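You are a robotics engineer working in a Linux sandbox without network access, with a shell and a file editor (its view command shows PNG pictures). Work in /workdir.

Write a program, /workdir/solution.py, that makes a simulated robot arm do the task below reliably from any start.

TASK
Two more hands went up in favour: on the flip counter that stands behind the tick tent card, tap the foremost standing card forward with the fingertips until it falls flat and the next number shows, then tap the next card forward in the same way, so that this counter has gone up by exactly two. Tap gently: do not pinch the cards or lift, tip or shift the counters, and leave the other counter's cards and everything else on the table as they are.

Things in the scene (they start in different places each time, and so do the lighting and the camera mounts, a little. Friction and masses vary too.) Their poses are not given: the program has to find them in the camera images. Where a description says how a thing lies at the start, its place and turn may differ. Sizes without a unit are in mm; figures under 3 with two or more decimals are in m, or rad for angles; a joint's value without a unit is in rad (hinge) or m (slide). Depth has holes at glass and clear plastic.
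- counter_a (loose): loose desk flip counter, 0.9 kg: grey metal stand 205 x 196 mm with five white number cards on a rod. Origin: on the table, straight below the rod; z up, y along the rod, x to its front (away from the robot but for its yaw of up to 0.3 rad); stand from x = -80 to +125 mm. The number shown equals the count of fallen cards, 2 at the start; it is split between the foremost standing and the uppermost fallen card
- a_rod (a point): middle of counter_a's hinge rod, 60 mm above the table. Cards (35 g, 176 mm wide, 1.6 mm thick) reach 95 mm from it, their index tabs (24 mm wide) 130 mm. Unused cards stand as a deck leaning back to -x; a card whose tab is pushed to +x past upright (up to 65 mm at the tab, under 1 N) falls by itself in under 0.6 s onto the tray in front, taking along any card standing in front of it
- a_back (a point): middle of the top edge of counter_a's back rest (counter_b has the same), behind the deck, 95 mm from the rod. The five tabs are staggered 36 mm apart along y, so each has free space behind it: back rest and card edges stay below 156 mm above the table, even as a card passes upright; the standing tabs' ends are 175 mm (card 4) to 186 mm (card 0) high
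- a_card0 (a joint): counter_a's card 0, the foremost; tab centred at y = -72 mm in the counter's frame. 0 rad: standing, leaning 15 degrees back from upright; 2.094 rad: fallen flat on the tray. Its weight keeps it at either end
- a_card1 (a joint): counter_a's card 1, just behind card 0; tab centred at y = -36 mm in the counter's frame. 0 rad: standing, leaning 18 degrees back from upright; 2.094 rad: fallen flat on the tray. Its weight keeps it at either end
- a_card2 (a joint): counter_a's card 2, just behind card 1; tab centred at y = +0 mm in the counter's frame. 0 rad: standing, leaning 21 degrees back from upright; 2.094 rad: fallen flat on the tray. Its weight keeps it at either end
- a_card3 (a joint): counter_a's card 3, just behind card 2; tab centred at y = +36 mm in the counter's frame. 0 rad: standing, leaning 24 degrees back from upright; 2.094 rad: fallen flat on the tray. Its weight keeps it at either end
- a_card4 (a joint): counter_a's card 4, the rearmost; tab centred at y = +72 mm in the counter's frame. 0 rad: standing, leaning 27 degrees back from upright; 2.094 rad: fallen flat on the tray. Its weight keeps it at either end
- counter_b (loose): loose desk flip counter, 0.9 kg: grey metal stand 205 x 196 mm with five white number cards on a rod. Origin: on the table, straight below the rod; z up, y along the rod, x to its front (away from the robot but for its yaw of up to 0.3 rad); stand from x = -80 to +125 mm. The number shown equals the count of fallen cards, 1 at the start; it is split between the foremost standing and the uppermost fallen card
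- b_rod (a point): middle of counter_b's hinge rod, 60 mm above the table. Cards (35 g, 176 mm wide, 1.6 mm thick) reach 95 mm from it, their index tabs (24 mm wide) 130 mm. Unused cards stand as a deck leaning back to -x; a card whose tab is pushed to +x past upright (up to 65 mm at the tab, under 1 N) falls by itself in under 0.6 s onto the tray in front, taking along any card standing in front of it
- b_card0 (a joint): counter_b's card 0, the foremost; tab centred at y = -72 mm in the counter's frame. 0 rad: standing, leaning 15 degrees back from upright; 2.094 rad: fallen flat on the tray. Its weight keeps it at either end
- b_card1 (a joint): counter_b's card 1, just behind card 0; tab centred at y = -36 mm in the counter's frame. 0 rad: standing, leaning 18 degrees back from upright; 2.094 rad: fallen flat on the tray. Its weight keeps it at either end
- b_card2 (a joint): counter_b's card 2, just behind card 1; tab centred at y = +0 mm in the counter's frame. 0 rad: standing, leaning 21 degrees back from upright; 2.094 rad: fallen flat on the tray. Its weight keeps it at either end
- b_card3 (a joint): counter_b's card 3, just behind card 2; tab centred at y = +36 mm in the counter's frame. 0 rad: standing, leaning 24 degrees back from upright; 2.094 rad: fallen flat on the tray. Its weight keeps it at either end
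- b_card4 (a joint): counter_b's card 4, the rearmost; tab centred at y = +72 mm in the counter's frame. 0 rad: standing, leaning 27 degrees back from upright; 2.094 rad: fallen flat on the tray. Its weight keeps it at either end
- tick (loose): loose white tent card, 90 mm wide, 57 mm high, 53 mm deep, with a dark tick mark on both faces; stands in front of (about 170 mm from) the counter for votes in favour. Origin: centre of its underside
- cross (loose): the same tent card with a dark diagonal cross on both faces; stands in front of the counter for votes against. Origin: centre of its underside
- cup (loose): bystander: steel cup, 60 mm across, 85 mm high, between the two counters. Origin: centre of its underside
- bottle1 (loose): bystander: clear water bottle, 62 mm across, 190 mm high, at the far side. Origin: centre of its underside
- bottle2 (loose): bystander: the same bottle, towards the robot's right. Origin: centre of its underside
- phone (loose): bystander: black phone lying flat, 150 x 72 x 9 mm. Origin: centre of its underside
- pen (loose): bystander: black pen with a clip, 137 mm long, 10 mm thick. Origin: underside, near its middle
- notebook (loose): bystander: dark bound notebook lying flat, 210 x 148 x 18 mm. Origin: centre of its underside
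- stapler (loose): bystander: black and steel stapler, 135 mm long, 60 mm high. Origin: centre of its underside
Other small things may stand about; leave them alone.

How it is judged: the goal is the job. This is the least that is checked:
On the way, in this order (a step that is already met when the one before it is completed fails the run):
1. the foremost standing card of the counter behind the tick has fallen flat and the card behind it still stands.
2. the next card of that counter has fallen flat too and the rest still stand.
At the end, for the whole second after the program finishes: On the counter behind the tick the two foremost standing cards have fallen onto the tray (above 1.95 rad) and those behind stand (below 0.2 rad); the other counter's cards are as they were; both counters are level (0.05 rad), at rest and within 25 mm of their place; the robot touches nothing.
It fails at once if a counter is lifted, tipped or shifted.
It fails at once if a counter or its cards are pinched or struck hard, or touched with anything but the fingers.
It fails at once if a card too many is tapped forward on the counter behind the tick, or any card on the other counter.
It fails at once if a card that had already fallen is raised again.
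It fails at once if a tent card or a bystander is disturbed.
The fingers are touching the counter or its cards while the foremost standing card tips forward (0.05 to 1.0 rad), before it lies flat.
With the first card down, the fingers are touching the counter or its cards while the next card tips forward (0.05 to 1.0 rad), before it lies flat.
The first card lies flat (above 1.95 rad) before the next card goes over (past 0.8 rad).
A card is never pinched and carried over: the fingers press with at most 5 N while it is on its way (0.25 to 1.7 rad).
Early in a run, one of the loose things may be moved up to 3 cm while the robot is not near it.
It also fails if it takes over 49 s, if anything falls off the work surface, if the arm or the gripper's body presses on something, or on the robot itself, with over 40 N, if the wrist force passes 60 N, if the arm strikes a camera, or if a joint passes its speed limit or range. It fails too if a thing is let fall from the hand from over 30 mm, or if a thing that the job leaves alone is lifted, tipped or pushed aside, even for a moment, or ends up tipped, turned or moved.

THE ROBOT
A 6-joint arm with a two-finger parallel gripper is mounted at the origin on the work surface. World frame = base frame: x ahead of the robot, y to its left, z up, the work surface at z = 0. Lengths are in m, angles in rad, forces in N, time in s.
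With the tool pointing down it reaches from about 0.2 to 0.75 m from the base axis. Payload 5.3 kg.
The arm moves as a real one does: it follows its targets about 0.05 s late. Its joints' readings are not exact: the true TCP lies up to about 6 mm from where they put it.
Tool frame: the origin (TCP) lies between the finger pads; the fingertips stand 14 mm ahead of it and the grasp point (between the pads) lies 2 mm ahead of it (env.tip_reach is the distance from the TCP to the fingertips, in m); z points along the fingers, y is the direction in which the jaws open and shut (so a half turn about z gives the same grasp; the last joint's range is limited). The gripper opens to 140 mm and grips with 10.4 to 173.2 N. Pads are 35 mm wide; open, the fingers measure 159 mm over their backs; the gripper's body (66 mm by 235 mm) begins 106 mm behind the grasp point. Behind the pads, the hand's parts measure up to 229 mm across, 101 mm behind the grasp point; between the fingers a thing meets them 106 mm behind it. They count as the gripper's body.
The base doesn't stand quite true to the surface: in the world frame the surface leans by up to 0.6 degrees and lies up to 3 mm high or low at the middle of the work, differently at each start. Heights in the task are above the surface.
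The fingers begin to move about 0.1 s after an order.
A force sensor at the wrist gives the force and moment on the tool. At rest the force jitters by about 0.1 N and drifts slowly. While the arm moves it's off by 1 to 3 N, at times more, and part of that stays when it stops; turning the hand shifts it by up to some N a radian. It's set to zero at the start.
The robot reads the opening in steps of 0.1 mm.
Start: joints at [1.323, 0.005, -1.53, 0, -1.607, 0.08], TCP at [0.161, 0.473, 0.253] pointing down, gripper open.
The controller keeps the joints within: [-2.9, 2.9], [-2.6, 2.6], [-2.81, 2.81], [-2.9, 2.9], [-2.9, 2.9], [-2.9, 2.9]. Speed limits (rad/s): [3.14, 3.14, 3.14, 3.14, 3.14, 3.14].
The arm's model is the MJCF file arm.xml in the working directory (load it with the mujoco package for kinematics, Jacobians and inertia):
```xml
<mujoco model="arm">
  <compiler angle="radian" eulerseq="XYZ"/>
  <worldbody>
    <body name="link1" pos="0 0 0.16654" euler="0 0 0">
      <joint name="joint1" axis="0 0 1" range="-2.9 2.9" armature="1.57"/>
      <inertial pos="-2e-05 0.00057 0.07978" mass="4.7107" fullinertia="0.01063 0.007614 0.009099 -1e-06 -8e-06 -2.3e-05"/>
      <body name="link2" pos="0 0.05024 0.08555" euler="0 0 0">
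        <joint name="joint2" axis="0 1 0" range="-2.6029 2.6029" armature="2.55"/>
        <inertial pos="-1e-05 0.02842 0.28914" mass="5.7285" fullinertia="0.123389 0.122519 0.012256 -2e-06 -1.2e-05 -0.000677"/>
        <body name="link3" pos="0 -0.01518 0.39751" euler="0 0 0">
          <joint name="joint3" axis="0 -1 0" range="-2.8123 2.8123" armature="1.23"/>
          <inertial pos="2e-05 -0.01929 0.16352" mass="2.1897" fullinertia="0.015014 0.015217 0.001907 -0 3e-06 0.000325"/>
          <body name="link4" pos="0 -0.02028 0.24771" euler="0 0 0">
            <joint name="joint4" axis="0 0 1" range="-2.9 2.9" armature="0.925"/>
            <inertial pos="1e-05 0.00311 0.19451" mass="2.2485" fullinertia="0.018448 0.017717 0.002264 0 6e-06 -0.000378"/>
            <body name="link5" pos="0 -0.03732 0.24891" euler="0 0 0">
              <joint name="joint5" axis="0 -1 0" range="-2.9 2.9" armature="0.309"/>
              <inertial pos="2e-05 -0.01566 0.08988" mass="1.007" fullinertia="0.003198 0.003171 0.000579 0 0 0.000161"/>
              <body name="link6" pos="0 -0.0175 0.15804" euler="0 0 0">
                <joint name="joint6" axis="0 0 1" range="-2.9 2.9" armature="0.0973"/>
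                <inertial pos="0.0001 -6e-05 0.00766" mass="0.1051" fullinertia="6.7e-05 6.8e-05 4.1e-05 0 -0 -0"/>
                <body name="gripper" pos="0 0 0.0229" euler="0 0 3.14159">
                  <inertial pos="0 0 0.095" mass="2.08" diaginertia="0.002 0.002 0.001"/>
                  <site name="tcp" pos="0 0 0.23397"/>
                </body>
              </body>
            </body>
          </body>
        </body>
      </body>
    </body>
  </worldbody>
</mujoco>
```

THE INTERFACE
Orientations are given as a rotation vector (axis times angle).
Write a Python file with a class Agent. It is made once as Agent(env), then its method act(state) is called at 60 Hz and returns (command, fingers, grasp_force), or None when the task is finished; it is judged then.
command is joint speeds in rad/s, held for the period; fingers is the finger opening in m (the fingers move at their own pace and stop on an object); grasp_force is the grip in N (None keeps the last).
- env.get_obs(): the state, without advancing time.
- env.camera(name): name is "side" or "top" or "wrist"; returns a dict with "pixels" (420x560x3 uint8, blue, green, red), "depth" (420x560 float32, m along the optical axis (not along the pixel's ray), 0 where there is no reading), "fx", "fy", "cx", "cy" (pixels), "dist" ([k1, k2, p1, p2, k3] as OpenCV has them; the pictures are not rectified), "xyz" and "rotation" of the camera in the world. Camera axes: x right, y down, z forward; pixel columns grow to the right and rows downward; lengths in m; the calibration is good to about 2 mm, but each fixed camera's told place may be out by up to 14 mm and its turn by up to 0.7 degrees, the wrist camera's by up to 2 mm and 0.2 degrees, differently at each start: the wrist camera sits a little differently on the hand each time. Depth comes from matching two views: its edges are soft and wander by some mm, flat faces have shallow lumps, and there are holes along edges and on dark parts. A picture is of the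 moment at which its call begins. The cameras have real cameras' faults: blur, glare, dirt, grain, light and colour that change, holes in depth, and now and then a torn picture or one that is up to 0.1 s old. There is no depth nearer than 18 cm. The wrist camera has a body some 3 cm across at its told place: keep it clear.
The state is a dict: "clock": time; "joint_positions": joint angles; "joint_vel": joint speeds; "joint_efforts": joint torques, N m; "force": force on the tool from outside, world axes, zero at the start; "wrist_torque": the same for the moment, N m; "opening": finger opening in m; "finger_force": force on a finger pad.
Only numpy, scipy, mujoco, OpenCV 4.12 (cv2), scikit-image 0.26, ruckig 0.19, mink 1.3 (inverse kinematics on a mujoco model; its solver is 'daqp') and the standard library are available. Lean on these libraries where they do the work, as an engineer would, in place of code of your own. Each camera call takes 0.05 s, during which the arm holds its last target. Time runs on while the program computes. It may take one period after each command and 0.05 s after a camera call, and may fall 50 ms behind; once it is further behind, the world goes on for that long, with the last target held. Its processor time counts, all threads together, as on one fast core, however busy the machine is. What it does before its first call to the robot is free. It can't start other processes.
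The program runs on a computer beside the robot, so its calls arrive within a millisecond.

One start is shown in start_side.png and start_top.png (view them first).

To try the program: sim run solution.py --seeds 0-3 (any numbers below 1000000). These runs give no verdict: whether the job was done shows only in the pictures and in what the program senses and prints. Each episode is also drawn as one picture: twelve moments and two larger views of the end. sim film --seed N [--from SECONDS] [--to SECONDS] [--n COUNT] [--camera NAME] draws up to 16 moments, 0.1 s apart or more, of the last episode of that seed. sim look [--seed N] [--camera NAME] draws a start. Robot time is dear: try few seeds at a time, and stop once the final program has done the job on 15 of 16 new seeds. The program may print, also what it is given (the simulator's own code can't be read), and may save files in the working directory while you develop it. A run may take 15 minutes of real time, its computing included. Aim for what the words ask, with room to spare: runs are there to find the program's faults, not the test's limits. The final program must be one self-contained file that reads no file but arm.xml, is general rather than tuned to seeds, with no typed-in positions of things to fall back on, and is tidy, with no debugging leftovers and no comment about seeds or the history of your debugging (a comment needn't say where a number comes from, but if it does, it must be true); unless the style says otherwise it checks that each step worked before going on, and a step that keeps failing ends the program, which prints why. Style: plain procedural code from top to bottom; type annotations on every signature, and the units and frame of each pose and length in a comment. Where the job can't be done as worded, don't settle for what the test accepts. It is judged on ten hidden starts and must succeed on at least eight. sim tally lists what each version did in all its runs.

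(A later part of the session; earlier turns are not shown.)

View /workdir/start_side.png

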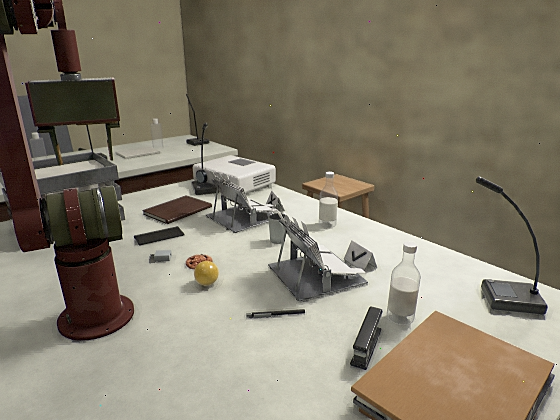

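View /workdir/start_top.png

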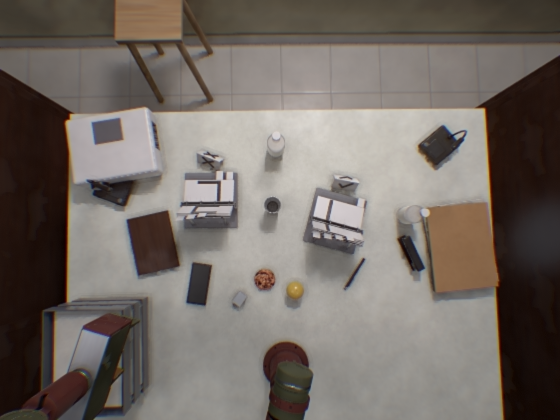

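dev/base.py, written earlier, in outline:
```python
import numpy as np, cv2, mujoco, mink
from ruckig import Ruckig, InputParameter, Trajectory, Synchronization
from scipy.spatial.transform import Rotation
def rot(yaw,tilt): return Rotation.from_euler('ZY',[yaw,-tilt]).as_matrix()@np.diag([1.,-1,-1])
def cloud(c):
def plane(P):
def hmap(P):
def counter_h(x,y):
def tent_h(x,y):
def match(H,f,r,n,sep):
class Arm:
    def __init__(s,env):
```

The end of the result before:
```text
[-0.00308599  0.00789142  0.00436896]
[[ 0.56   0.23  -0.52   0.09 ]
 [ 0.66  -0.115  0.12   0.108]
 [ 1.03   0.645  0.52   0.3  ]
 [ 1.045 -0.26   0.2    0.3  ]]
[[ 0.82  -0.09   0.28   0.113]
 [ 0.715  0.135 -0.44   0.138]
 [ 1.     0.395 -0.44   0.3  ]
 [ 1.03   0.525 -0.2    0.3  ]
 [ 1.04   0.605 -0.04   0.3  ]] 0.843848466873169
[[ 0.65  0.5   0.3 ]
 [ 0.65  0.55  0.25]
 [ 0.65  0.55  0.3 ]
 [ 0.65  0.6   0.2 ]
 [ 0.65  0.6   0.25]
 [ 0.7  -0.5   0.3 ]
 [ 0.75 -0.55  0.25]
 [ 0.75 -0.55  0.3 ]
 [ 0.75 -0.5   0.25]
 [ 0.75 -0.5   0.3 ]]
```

```bash
cd /workdir; sed -i 's/+.3\*((T/+.8*((T/' dev/base.py dev/collect.py; sim run dev/collect.py --seeds 9-11; ls data pics | tail -50
```

```text
seed 9: ran (14.67 s, 0.36 s of it while the program computed)
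  peaks (forces smoothed over 0.04 s; joint_speed as a share of its limit): {'wrist_N': 3.44, 'joint_speed': 0.42}
  printed:
    [-0.00503232 -0.00427119  0.00564454]
    [[ 0.47   0.13   0.44   0.089]
     [ 0.445 -0.24  -0.2    0.102]
     [ 0.905  0.56  -0.04   0.454]]
    [[ 0.765  0.115 -0.28   0.092]
     [ 0.655 -0.22   0.28   0.136]
     [ 0.4    0.37  -1.     0.463]
     [ 0.415 -0.46  -1.     0.475]]
    0.4583
    0 [ 0.001  -0.0006  0.0023  0.0002 -0.0009  0.0003] 3.575
    1 [-0.0006  0.0015 -0.0004  0.      0.0012 -0.0005] 4.8083
    2 [ 0.0004  0.0004  0.0014 -0.0011 -0.0008  0.0004] 6.375
    3 [-0.0006 -0.0018 -0.0005  0.0009  0.0012 -0.0005] 7.4583
    0 [ 0.0007 -0.0006  0.0003 -0.001  -0.0002  0.0004] 9.475
    1 [-0.0006  0.0015  0.0011  0.0001 -0.     -0.0004] 10.7083
    2 [ 0.0004  0.0006  0.0013 -0.0011 -0.0008  0.0004] 12.275
    3 [-0.0006 -0.0017 -0.0004  0.0009  0.0011 -0.0004] 13.375
seed 10: ran (15.0 s, 0.33 s of it while the program computed)
  peaks (forces smoothed over 0.04 s; joint_speed as a share of its limit): {'wrist_N': 3.32, 'joint_speed': 0.59}
  printed:
    [-0.01010173  0.01335775  0.00306634]
    [[ 0.665  0.19  -0.36   0.114]
     [ 0.53  -0.24   0.04   0.131]
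     [ 0.45  -0.57   1.     0.456]]
    [[ 0.7   -0.23  -0.44   0.102]
     [ 0.825  0.125 -0.2    0.139]
     [ 0.43  -0.475 -1.     0.475]
     [ 0.365  0.49  -0.92   0.476]]
    0.4333
    0 [ 0.0003 -0.0012  0.0004  0.0002 -0.0006 -0.    ] 3.8167
    1 [-0.0014  0.0026  0.0016 -0.0012  0.0015 -0.0002] 5.05
    2 [-0.0005  0.0004  0.0014  0.001  -0.001  -0.0001] 6.6167
    3 [ 0.0011 -0.002  -0.0006 -0.0013  0.0012  0.0004] 7.7167
    0 [-0.001   0.0001  0.0012  0.0008  0.0001  0.    ] 9.7833
    1 [-0.0005 -0.0022 -0.0004 -0.     -0.     -0.0004] 11.0167
    2 [ 0.0005  0.0006  0.0014 -0.0012 -0.0008  0.0004] 12.5833
    3 [-0.0007 -0.0017 -0.0003  0.0008  0.0011 -0.0003] 13.7
seed 11: ran (14.68 s, 0.47 s of it while the program computed)
  peaks (forces smoothed over 0.04 s; joint_speed as a share of its limit): {'wrist_N': 3.3, 'joint_speed': 0.44}
  printed:
    [-0.00351792 -0.00424075  0.0019123 ]
    [[ 0.57   0.09   0.36   0.086]
     [ 0.61  -0.15   0.36   0.1  ]
     [ 0.425 -0.575  1.     0.466]]
    [[ 0.775 -0.1    0.36   0.112]
     [ 0.72   0.16   0.2    0.142]
     [ 0.48   0.555  0.44   0.454]
     [ 0.425 -0.44  -0.68   0.457]]
    0.5083
    0 [ 0.0006 -0.0008  0.0004  0.0002 -0.0008  0.0003] 3.725
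    1 [-0.0007  0.0018  0.0013  0.0002  0.0013 -0.0005] 4.9583
    2 [ 0.0005  0.001   0.0013 -0.0012 -0.0009  0.0005] 6.525
    3 [-0.0006 -0.0019 -0.0004  0.0009  0.0011 -0.0005] 7.625
    0 [ 0.001  -0.0006  0.0004  0.0003 -0.0001  0.0001] 9.425
    1 [-0.001   0.0019  0.0013 -0.0004 -0.     -0.0004] 10.6583
    2 [ 0.0005  0.0003  0.0013 -0.0011 -0.0008  0.0004] 12.225
    3 [-0.0008 -0.0017 -0.0004  0.0008  0.0011 -0.0003] 13.325
seed 9 drawn, picture: /workdir/pics/film_4_9.png
seed 10 drawn, picture: /workdir/pics/film_4_10.png
seed 11 drawn, picture: /workdir/pics/film_4_11.png
3 run
data:
c_17992167983_665.pkl
c_17992167987_570.pkl
c_17992167994_470.pkl
g_17992162509.pkl

pics:
film_4_10.png
film_4_11.png
film_4_9.png
look_1.png
look_10.png
look_11.png
look_12.png
look_13.png
look_14.png
look_15.png
look_16.png
look_17.png
look_18.png
look_19.png
look_2.png
look_20.png
look_21.png
look_22.png
look_23.png
look_24.png
look_25.png
look_26.png
look_27.png
look_28.png
look_29.png
look_3.png
look_30.png
look_31.png
look_4.png
look_5.png
look_6.png
look_7.png
look_8.png
look_9.png
```

```bash
cd /workdir; python -c "
import cv2,numpy as np,pickle,glob
from scipy.spatial.transform import Rotation as R
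rows=[]
for f in sorted(glob.glob('data/c*')):
  r=pickle.load(open(f,'rb'))[2:]
  for o in (0,4):
    rows.append(np.hstack([c['pixels'][:300,60:520] for c in r[o:o+4]]))
cv2.imwrite('/tmp/a.png',np.vstack(rows))
rows=[]
for f in sorted(glob.glob('data/c*')):
  r=pickle.load(open(f,'rb'))[2:]
  for o in (0,4):
   row=[]
   for c in r[o:o+4]:
    z=c['depth'];v,u=np.mgrid[:420,:560]
    P=np.stack([(u-c['cx'])/c['fx']*z,(v-c['cy'])/c['fy']*z,z],-1)@R.from_rotvec(c['rotation']).as_matrix().T+c['xyz']
    h=cv2.applyColorMap(np.clip((P[...,2]+.02)/.22*255,0,255).astype('u1'),cv2.COLORMAP_TURBO);h[z==0]=0
    row.append(h[:300,60:520])
   rows.append(np.hstack(row))
cv2.imwrite('/tmp/b.png',np.vstack(rows))
"
```

View /tmp/a.png

View /tmp/b.png

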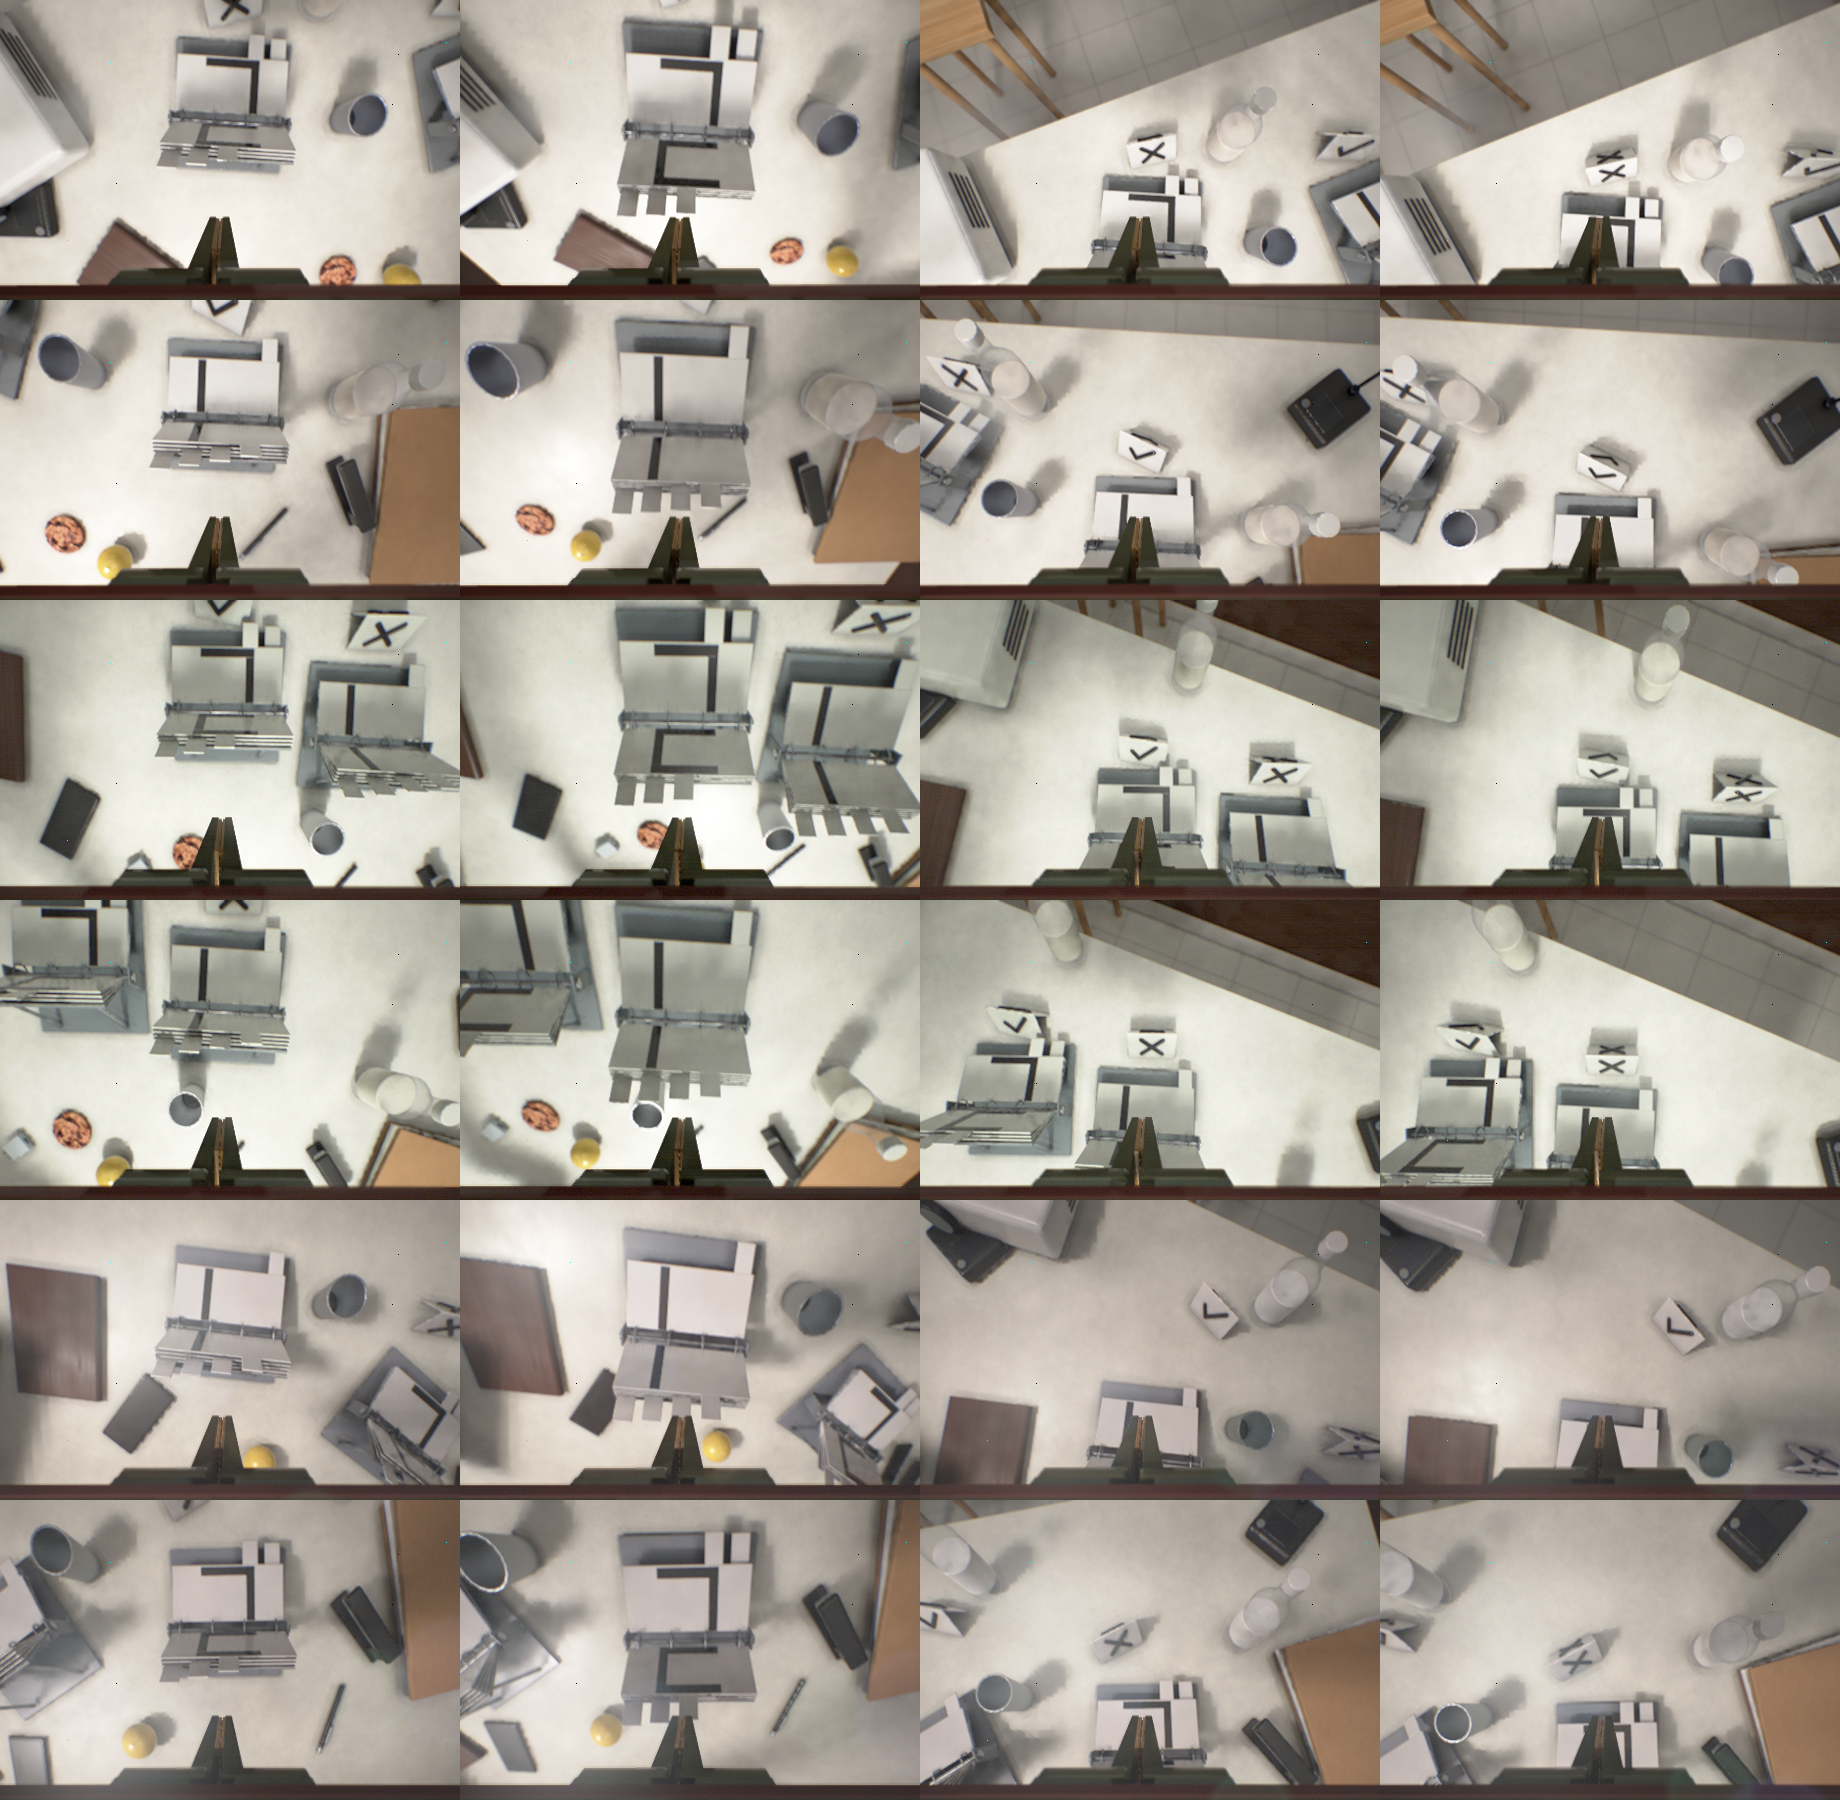

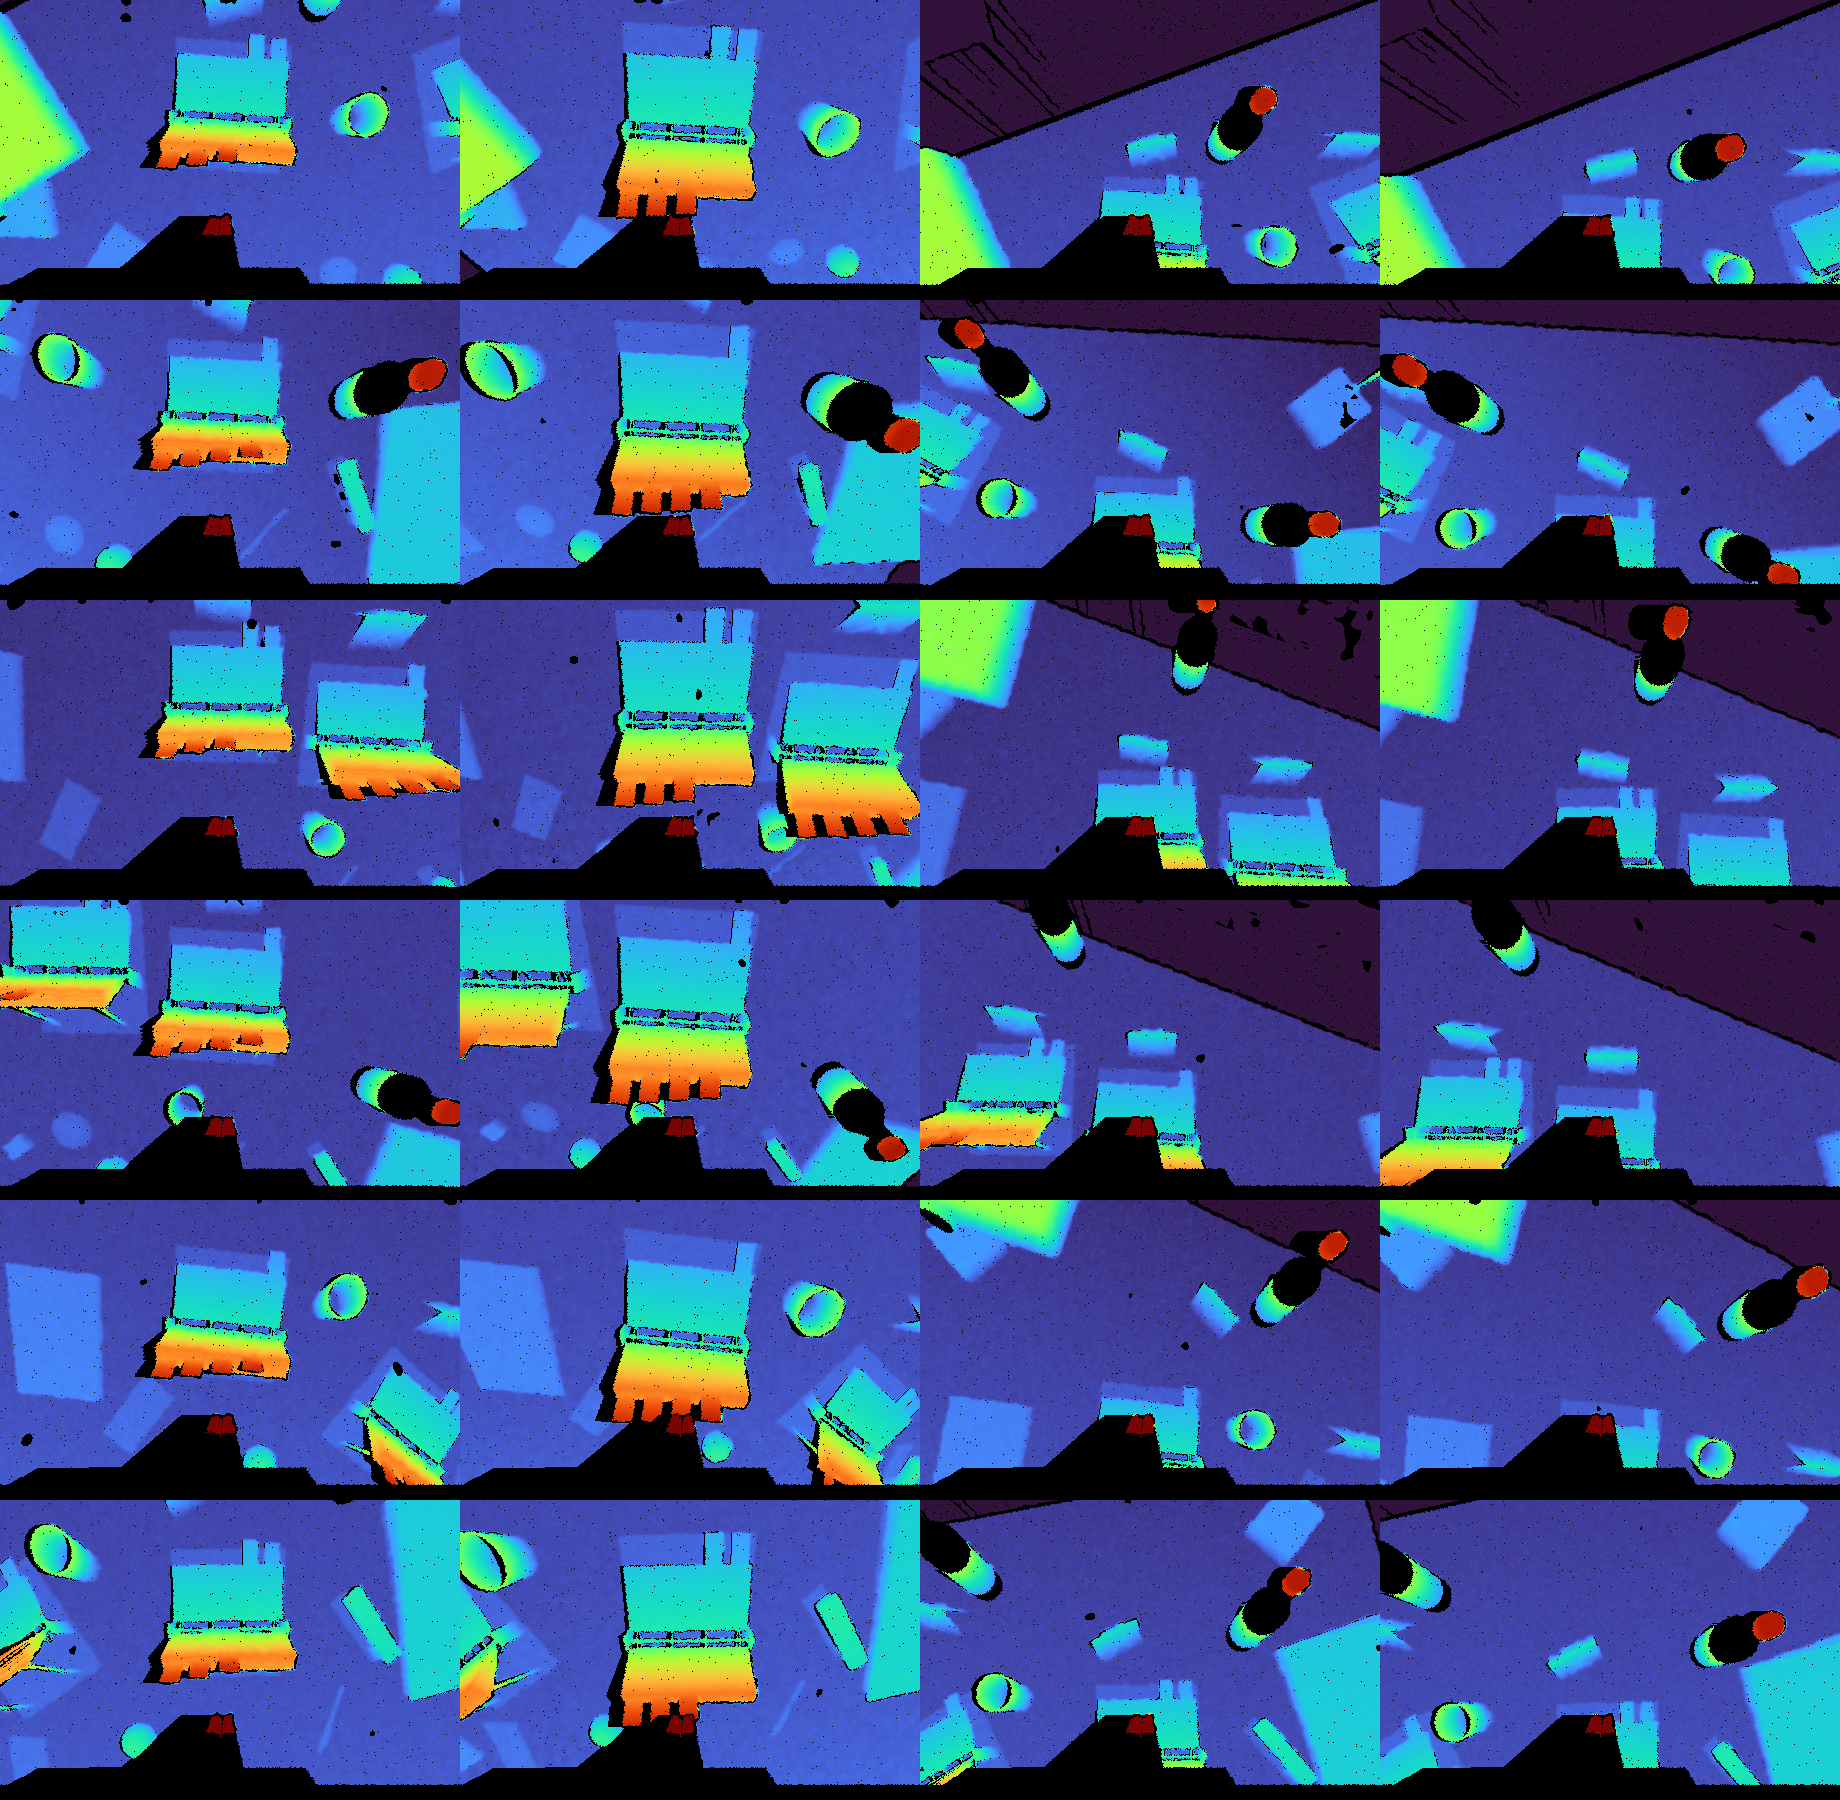

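```bash
cd /workdir; cat > dev/fit.py <<'E'
import sys;sys.path.insert(0,'dev');from base import *
import pickle,glob,time
from scipy.optimize import least_squares
def local(P,c):
    return (P-[c[0],c[1],c[3]])@Rotation.from_euler('z',c[2]).as_matrix()
def dist(L,n):
    out=[]
    for k in range(5):
        a=np.radians(-15-3*k)+(2.094 if k<n else 0)
        r=L[:,0]*np.sin(a)+(L[:,2]-.06)*np.cos(a);h=L[:,0]*np.cos(a)-(L[:,2]-.06)*np.sin(a)
        for r0,r1,y,w in((.0,.095,0,.088),(.095,.13,.036*(k-2),.012)):
            out.append(np.maximum(abs(r-(r0+r1)/2)-(r1-r0)/2,0)**2+np.maximum(abs(L[:,1]-y)-w,0)**2+(h-(.0008 if k>=n else -.0008))**2)
    return np.sqrt(np.min(out,0))
rows=[]
for f in sorted(glob.glob('data/c*')):
  r=pickle.load(open(f,'rb'))[2:]
  for o in (0,4):
    row=[]
    for c in r[o:o+2]:
        P=cloud(c);w=plane(P[np.hypot(*(P[:,:2]-c['c'][:2]).T)<.3]);P[:,2]-=P[:,:2]@w[:2]+w[2]
        c0=np.r_[c['c'][:3],0];L=local(P,c0);k=(abs(L[:,1])<.12)&(L[:,0]>-.09)&(L[:,0]<.14)&(L[:,2]>.018)&(L[:,2]<.2)
        Q=P[k][::3];res=[]
        for n in (1,2):
            s=least_squares(lambda p:dist(local(Q,p),n),c0,loss='cauchy',f_scale=.002,x_scale=[1,1,10,1]);res.append((s.cost,n,s.x))
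        _,n,p=min(res,key=lambda t:t[0]);print(c['tag'],n,[round(x[0]*1e3,2) for x in res],p.round(4),w.round(4),round(p[:2]@w[:2]+w[2]+p[3],4))
        L=local(P,p);k=(abs(L[:,1])<.11)&(L[:,0]>-.1)&(L[:,0]<.14);L=L[k]
        if c['tag']=='v1':
          im=np.full((440,940,3),255,'u1')
          for x,y,z in L:
            cv2.circle(im,(int((x+.1)*2000),int(430-z*2000)),0,(0,0,0))
            if z>.07:cv2.circle(im,(int((.11-y)*2000)+490,int(430-z*2000)),0,(0,0,0))
          for k in range(5):
            a=np.radians(-15-3*k)+(2.094 if k<n else 0)
            cv2.line(im,(200,310),(int(200+260*np.sin(a)),int(310-260*np.cos(a))),(0,0,255))
            if k>=n: cv2.rectangle(im,(int((.11-.036*(k-2)-.012)*2000)+490,int(310-260*np.cos(a))),(int((.11-.036*(k-2)+.012)*2000)+490,int(310-190*np.cos(a))),(0,0,255))
          rows.append(im)
          D=mujoco.MjData(MODEL);D.qpos[:]=c['state']['joint_positions'];mujoco.mj_forward(MODEL,D)
          T=(cloud(c)-D.site_xpos[0])@D.site_xmat[0].reshape(3,3);T=T[(np.abs(T)<[.03,.04,.025]).all(1)];print('   finger',np.percentile(T,[2,50,98],axis=0).T.round(4).tolist(), ((c['xyz']-D.site_xpos[0])@D.site_xmat[0].reshape(3,3)).round(4))
cv2.imwrite('/tmp/a.png',np.vstack([np.hstack(rows[i:i+2]) for i in(0,2,4)]))
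E
python dev/fit.py
```

View /tmp/a.png

```text
v0 2 [np.float64(5.66), np.float64(3.52)] [ 6.555e-01  1.856e-01 -4.198e-01 -4.000e-04] [-0.016   0.0027  0.007 ] -0.0033
v1 2 [np.float64(7.82), np.float64(4.57)] [ 6.562e-01  1.870e-01 -4.198e-01 -3.000e-04] [-0.017   0.0026  0.0097] -0.0013
   finger [[0.0127, 0.0167, 0.0177], [-0.0122, -0.0023, 0.0086], [-0.0244, -0.011, 0.0159]] [ 0.0866  0.0073 -0.193 ]
v0 1 [np.float64(4.01), np.float64(5.6)] [ 0.5235 -0.2379 -0.0038 -0.0008] [-0.0149  0.0115  0.0071] -0.0042
v1 1 [np.float64(4.89), np.float64(7.5)] [ 0.5232 -0.2384 -0.0051 -0.0008] [-0.0156  0.0083  0.0085] -0.0024
   finger [[0.0117, 0.0163, 0.0172], [-0.0119, -0.002, 0.0087], [-0.0246, -0.0114, 0.0175]] [ 0.0863  0.0074 -0.1931]
v0 2 [np.float64(5.59), np.float64(3.55)] [ 5.768e-01  9.040e-02  3.391e-01 -1.000e-04] [-0.0056 -0.0063 -0.0038] -0.0078
v1 2 [np.float64(8.28), np.float64(4.84)] [ 5.769e-01  9.080e-02  3.440e-01 -2.000e-04] [-0.0045 -0.009  -0.0019] -0.0056
   finger [[0.0123, 0.0159, 0.0173], [-0.0102, -0.0004, 0.0104], [-0.0238, -0.0111, 0.0144]] [ 0.0866  0.0076 -0.1929]
v0 1 [np.float64(3.67), np.float64(5.24)] [ 6.163e-01 -1.459e-01  3.008e-01 -4.000e-04] [-0.0044 -0.001  -0.0039] -0.0069
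v1 1 [np.float64(5.09), np.float64(8.0)] [ 6.162e-01 -1.465e-01  3.038e-01 -4.000e-04] [-0.0048 -0.0051 -0.0025] -0.005
   finger [[0.0126, 0.0157, 0.0166], [-0.0099, -0.0001, 0.0104], [-0.0242, -0.0103, 0.0153]] [ 0.0864  0.0076 -0.1929]
v0 1 [np.float64(3.29), np.float64(4.97)] [ 0.4526  0.1201  0.3383 -0.0007] [-0.0151 -0.0045  0.0042] -0.0039
v1 1 [np.float64(4.7), np.float64(7.39)] [ 0.4528  0.1204  0.3395 -0.0007] [-0.0136 -0.0069  0.0052] -0.0026
   finger [[0.0135, 0.0178, 0.0189], [-0.0094, -0.0001, 0.0098], [-0.0243, -0.0099, 0.0177]] [ 0.0866  0.0075 -0.1927]
v0 2 [np.float64(5.82), np.float64(3.68)] [ 4.259e-01 -2.425e-01 -1.864e-01 -3.000e-04] [-0.0127  0.0017  0.0041] -0.002
v1 2 [np.float64(7.78), np.float64(4.54)] [ 4.263e-01 -2.422e-01 -1.868e-01 -4.000e-04] [-0.0138 -0.0013  0.0051] -0.0008
   finger [[0.015, 0.0177, 0.019], [-0.0095, -0.0002, 0.0098], [-0.0244, -0.01, 0.0125]] [ 0.0865  0.0075 -0.1929]
```

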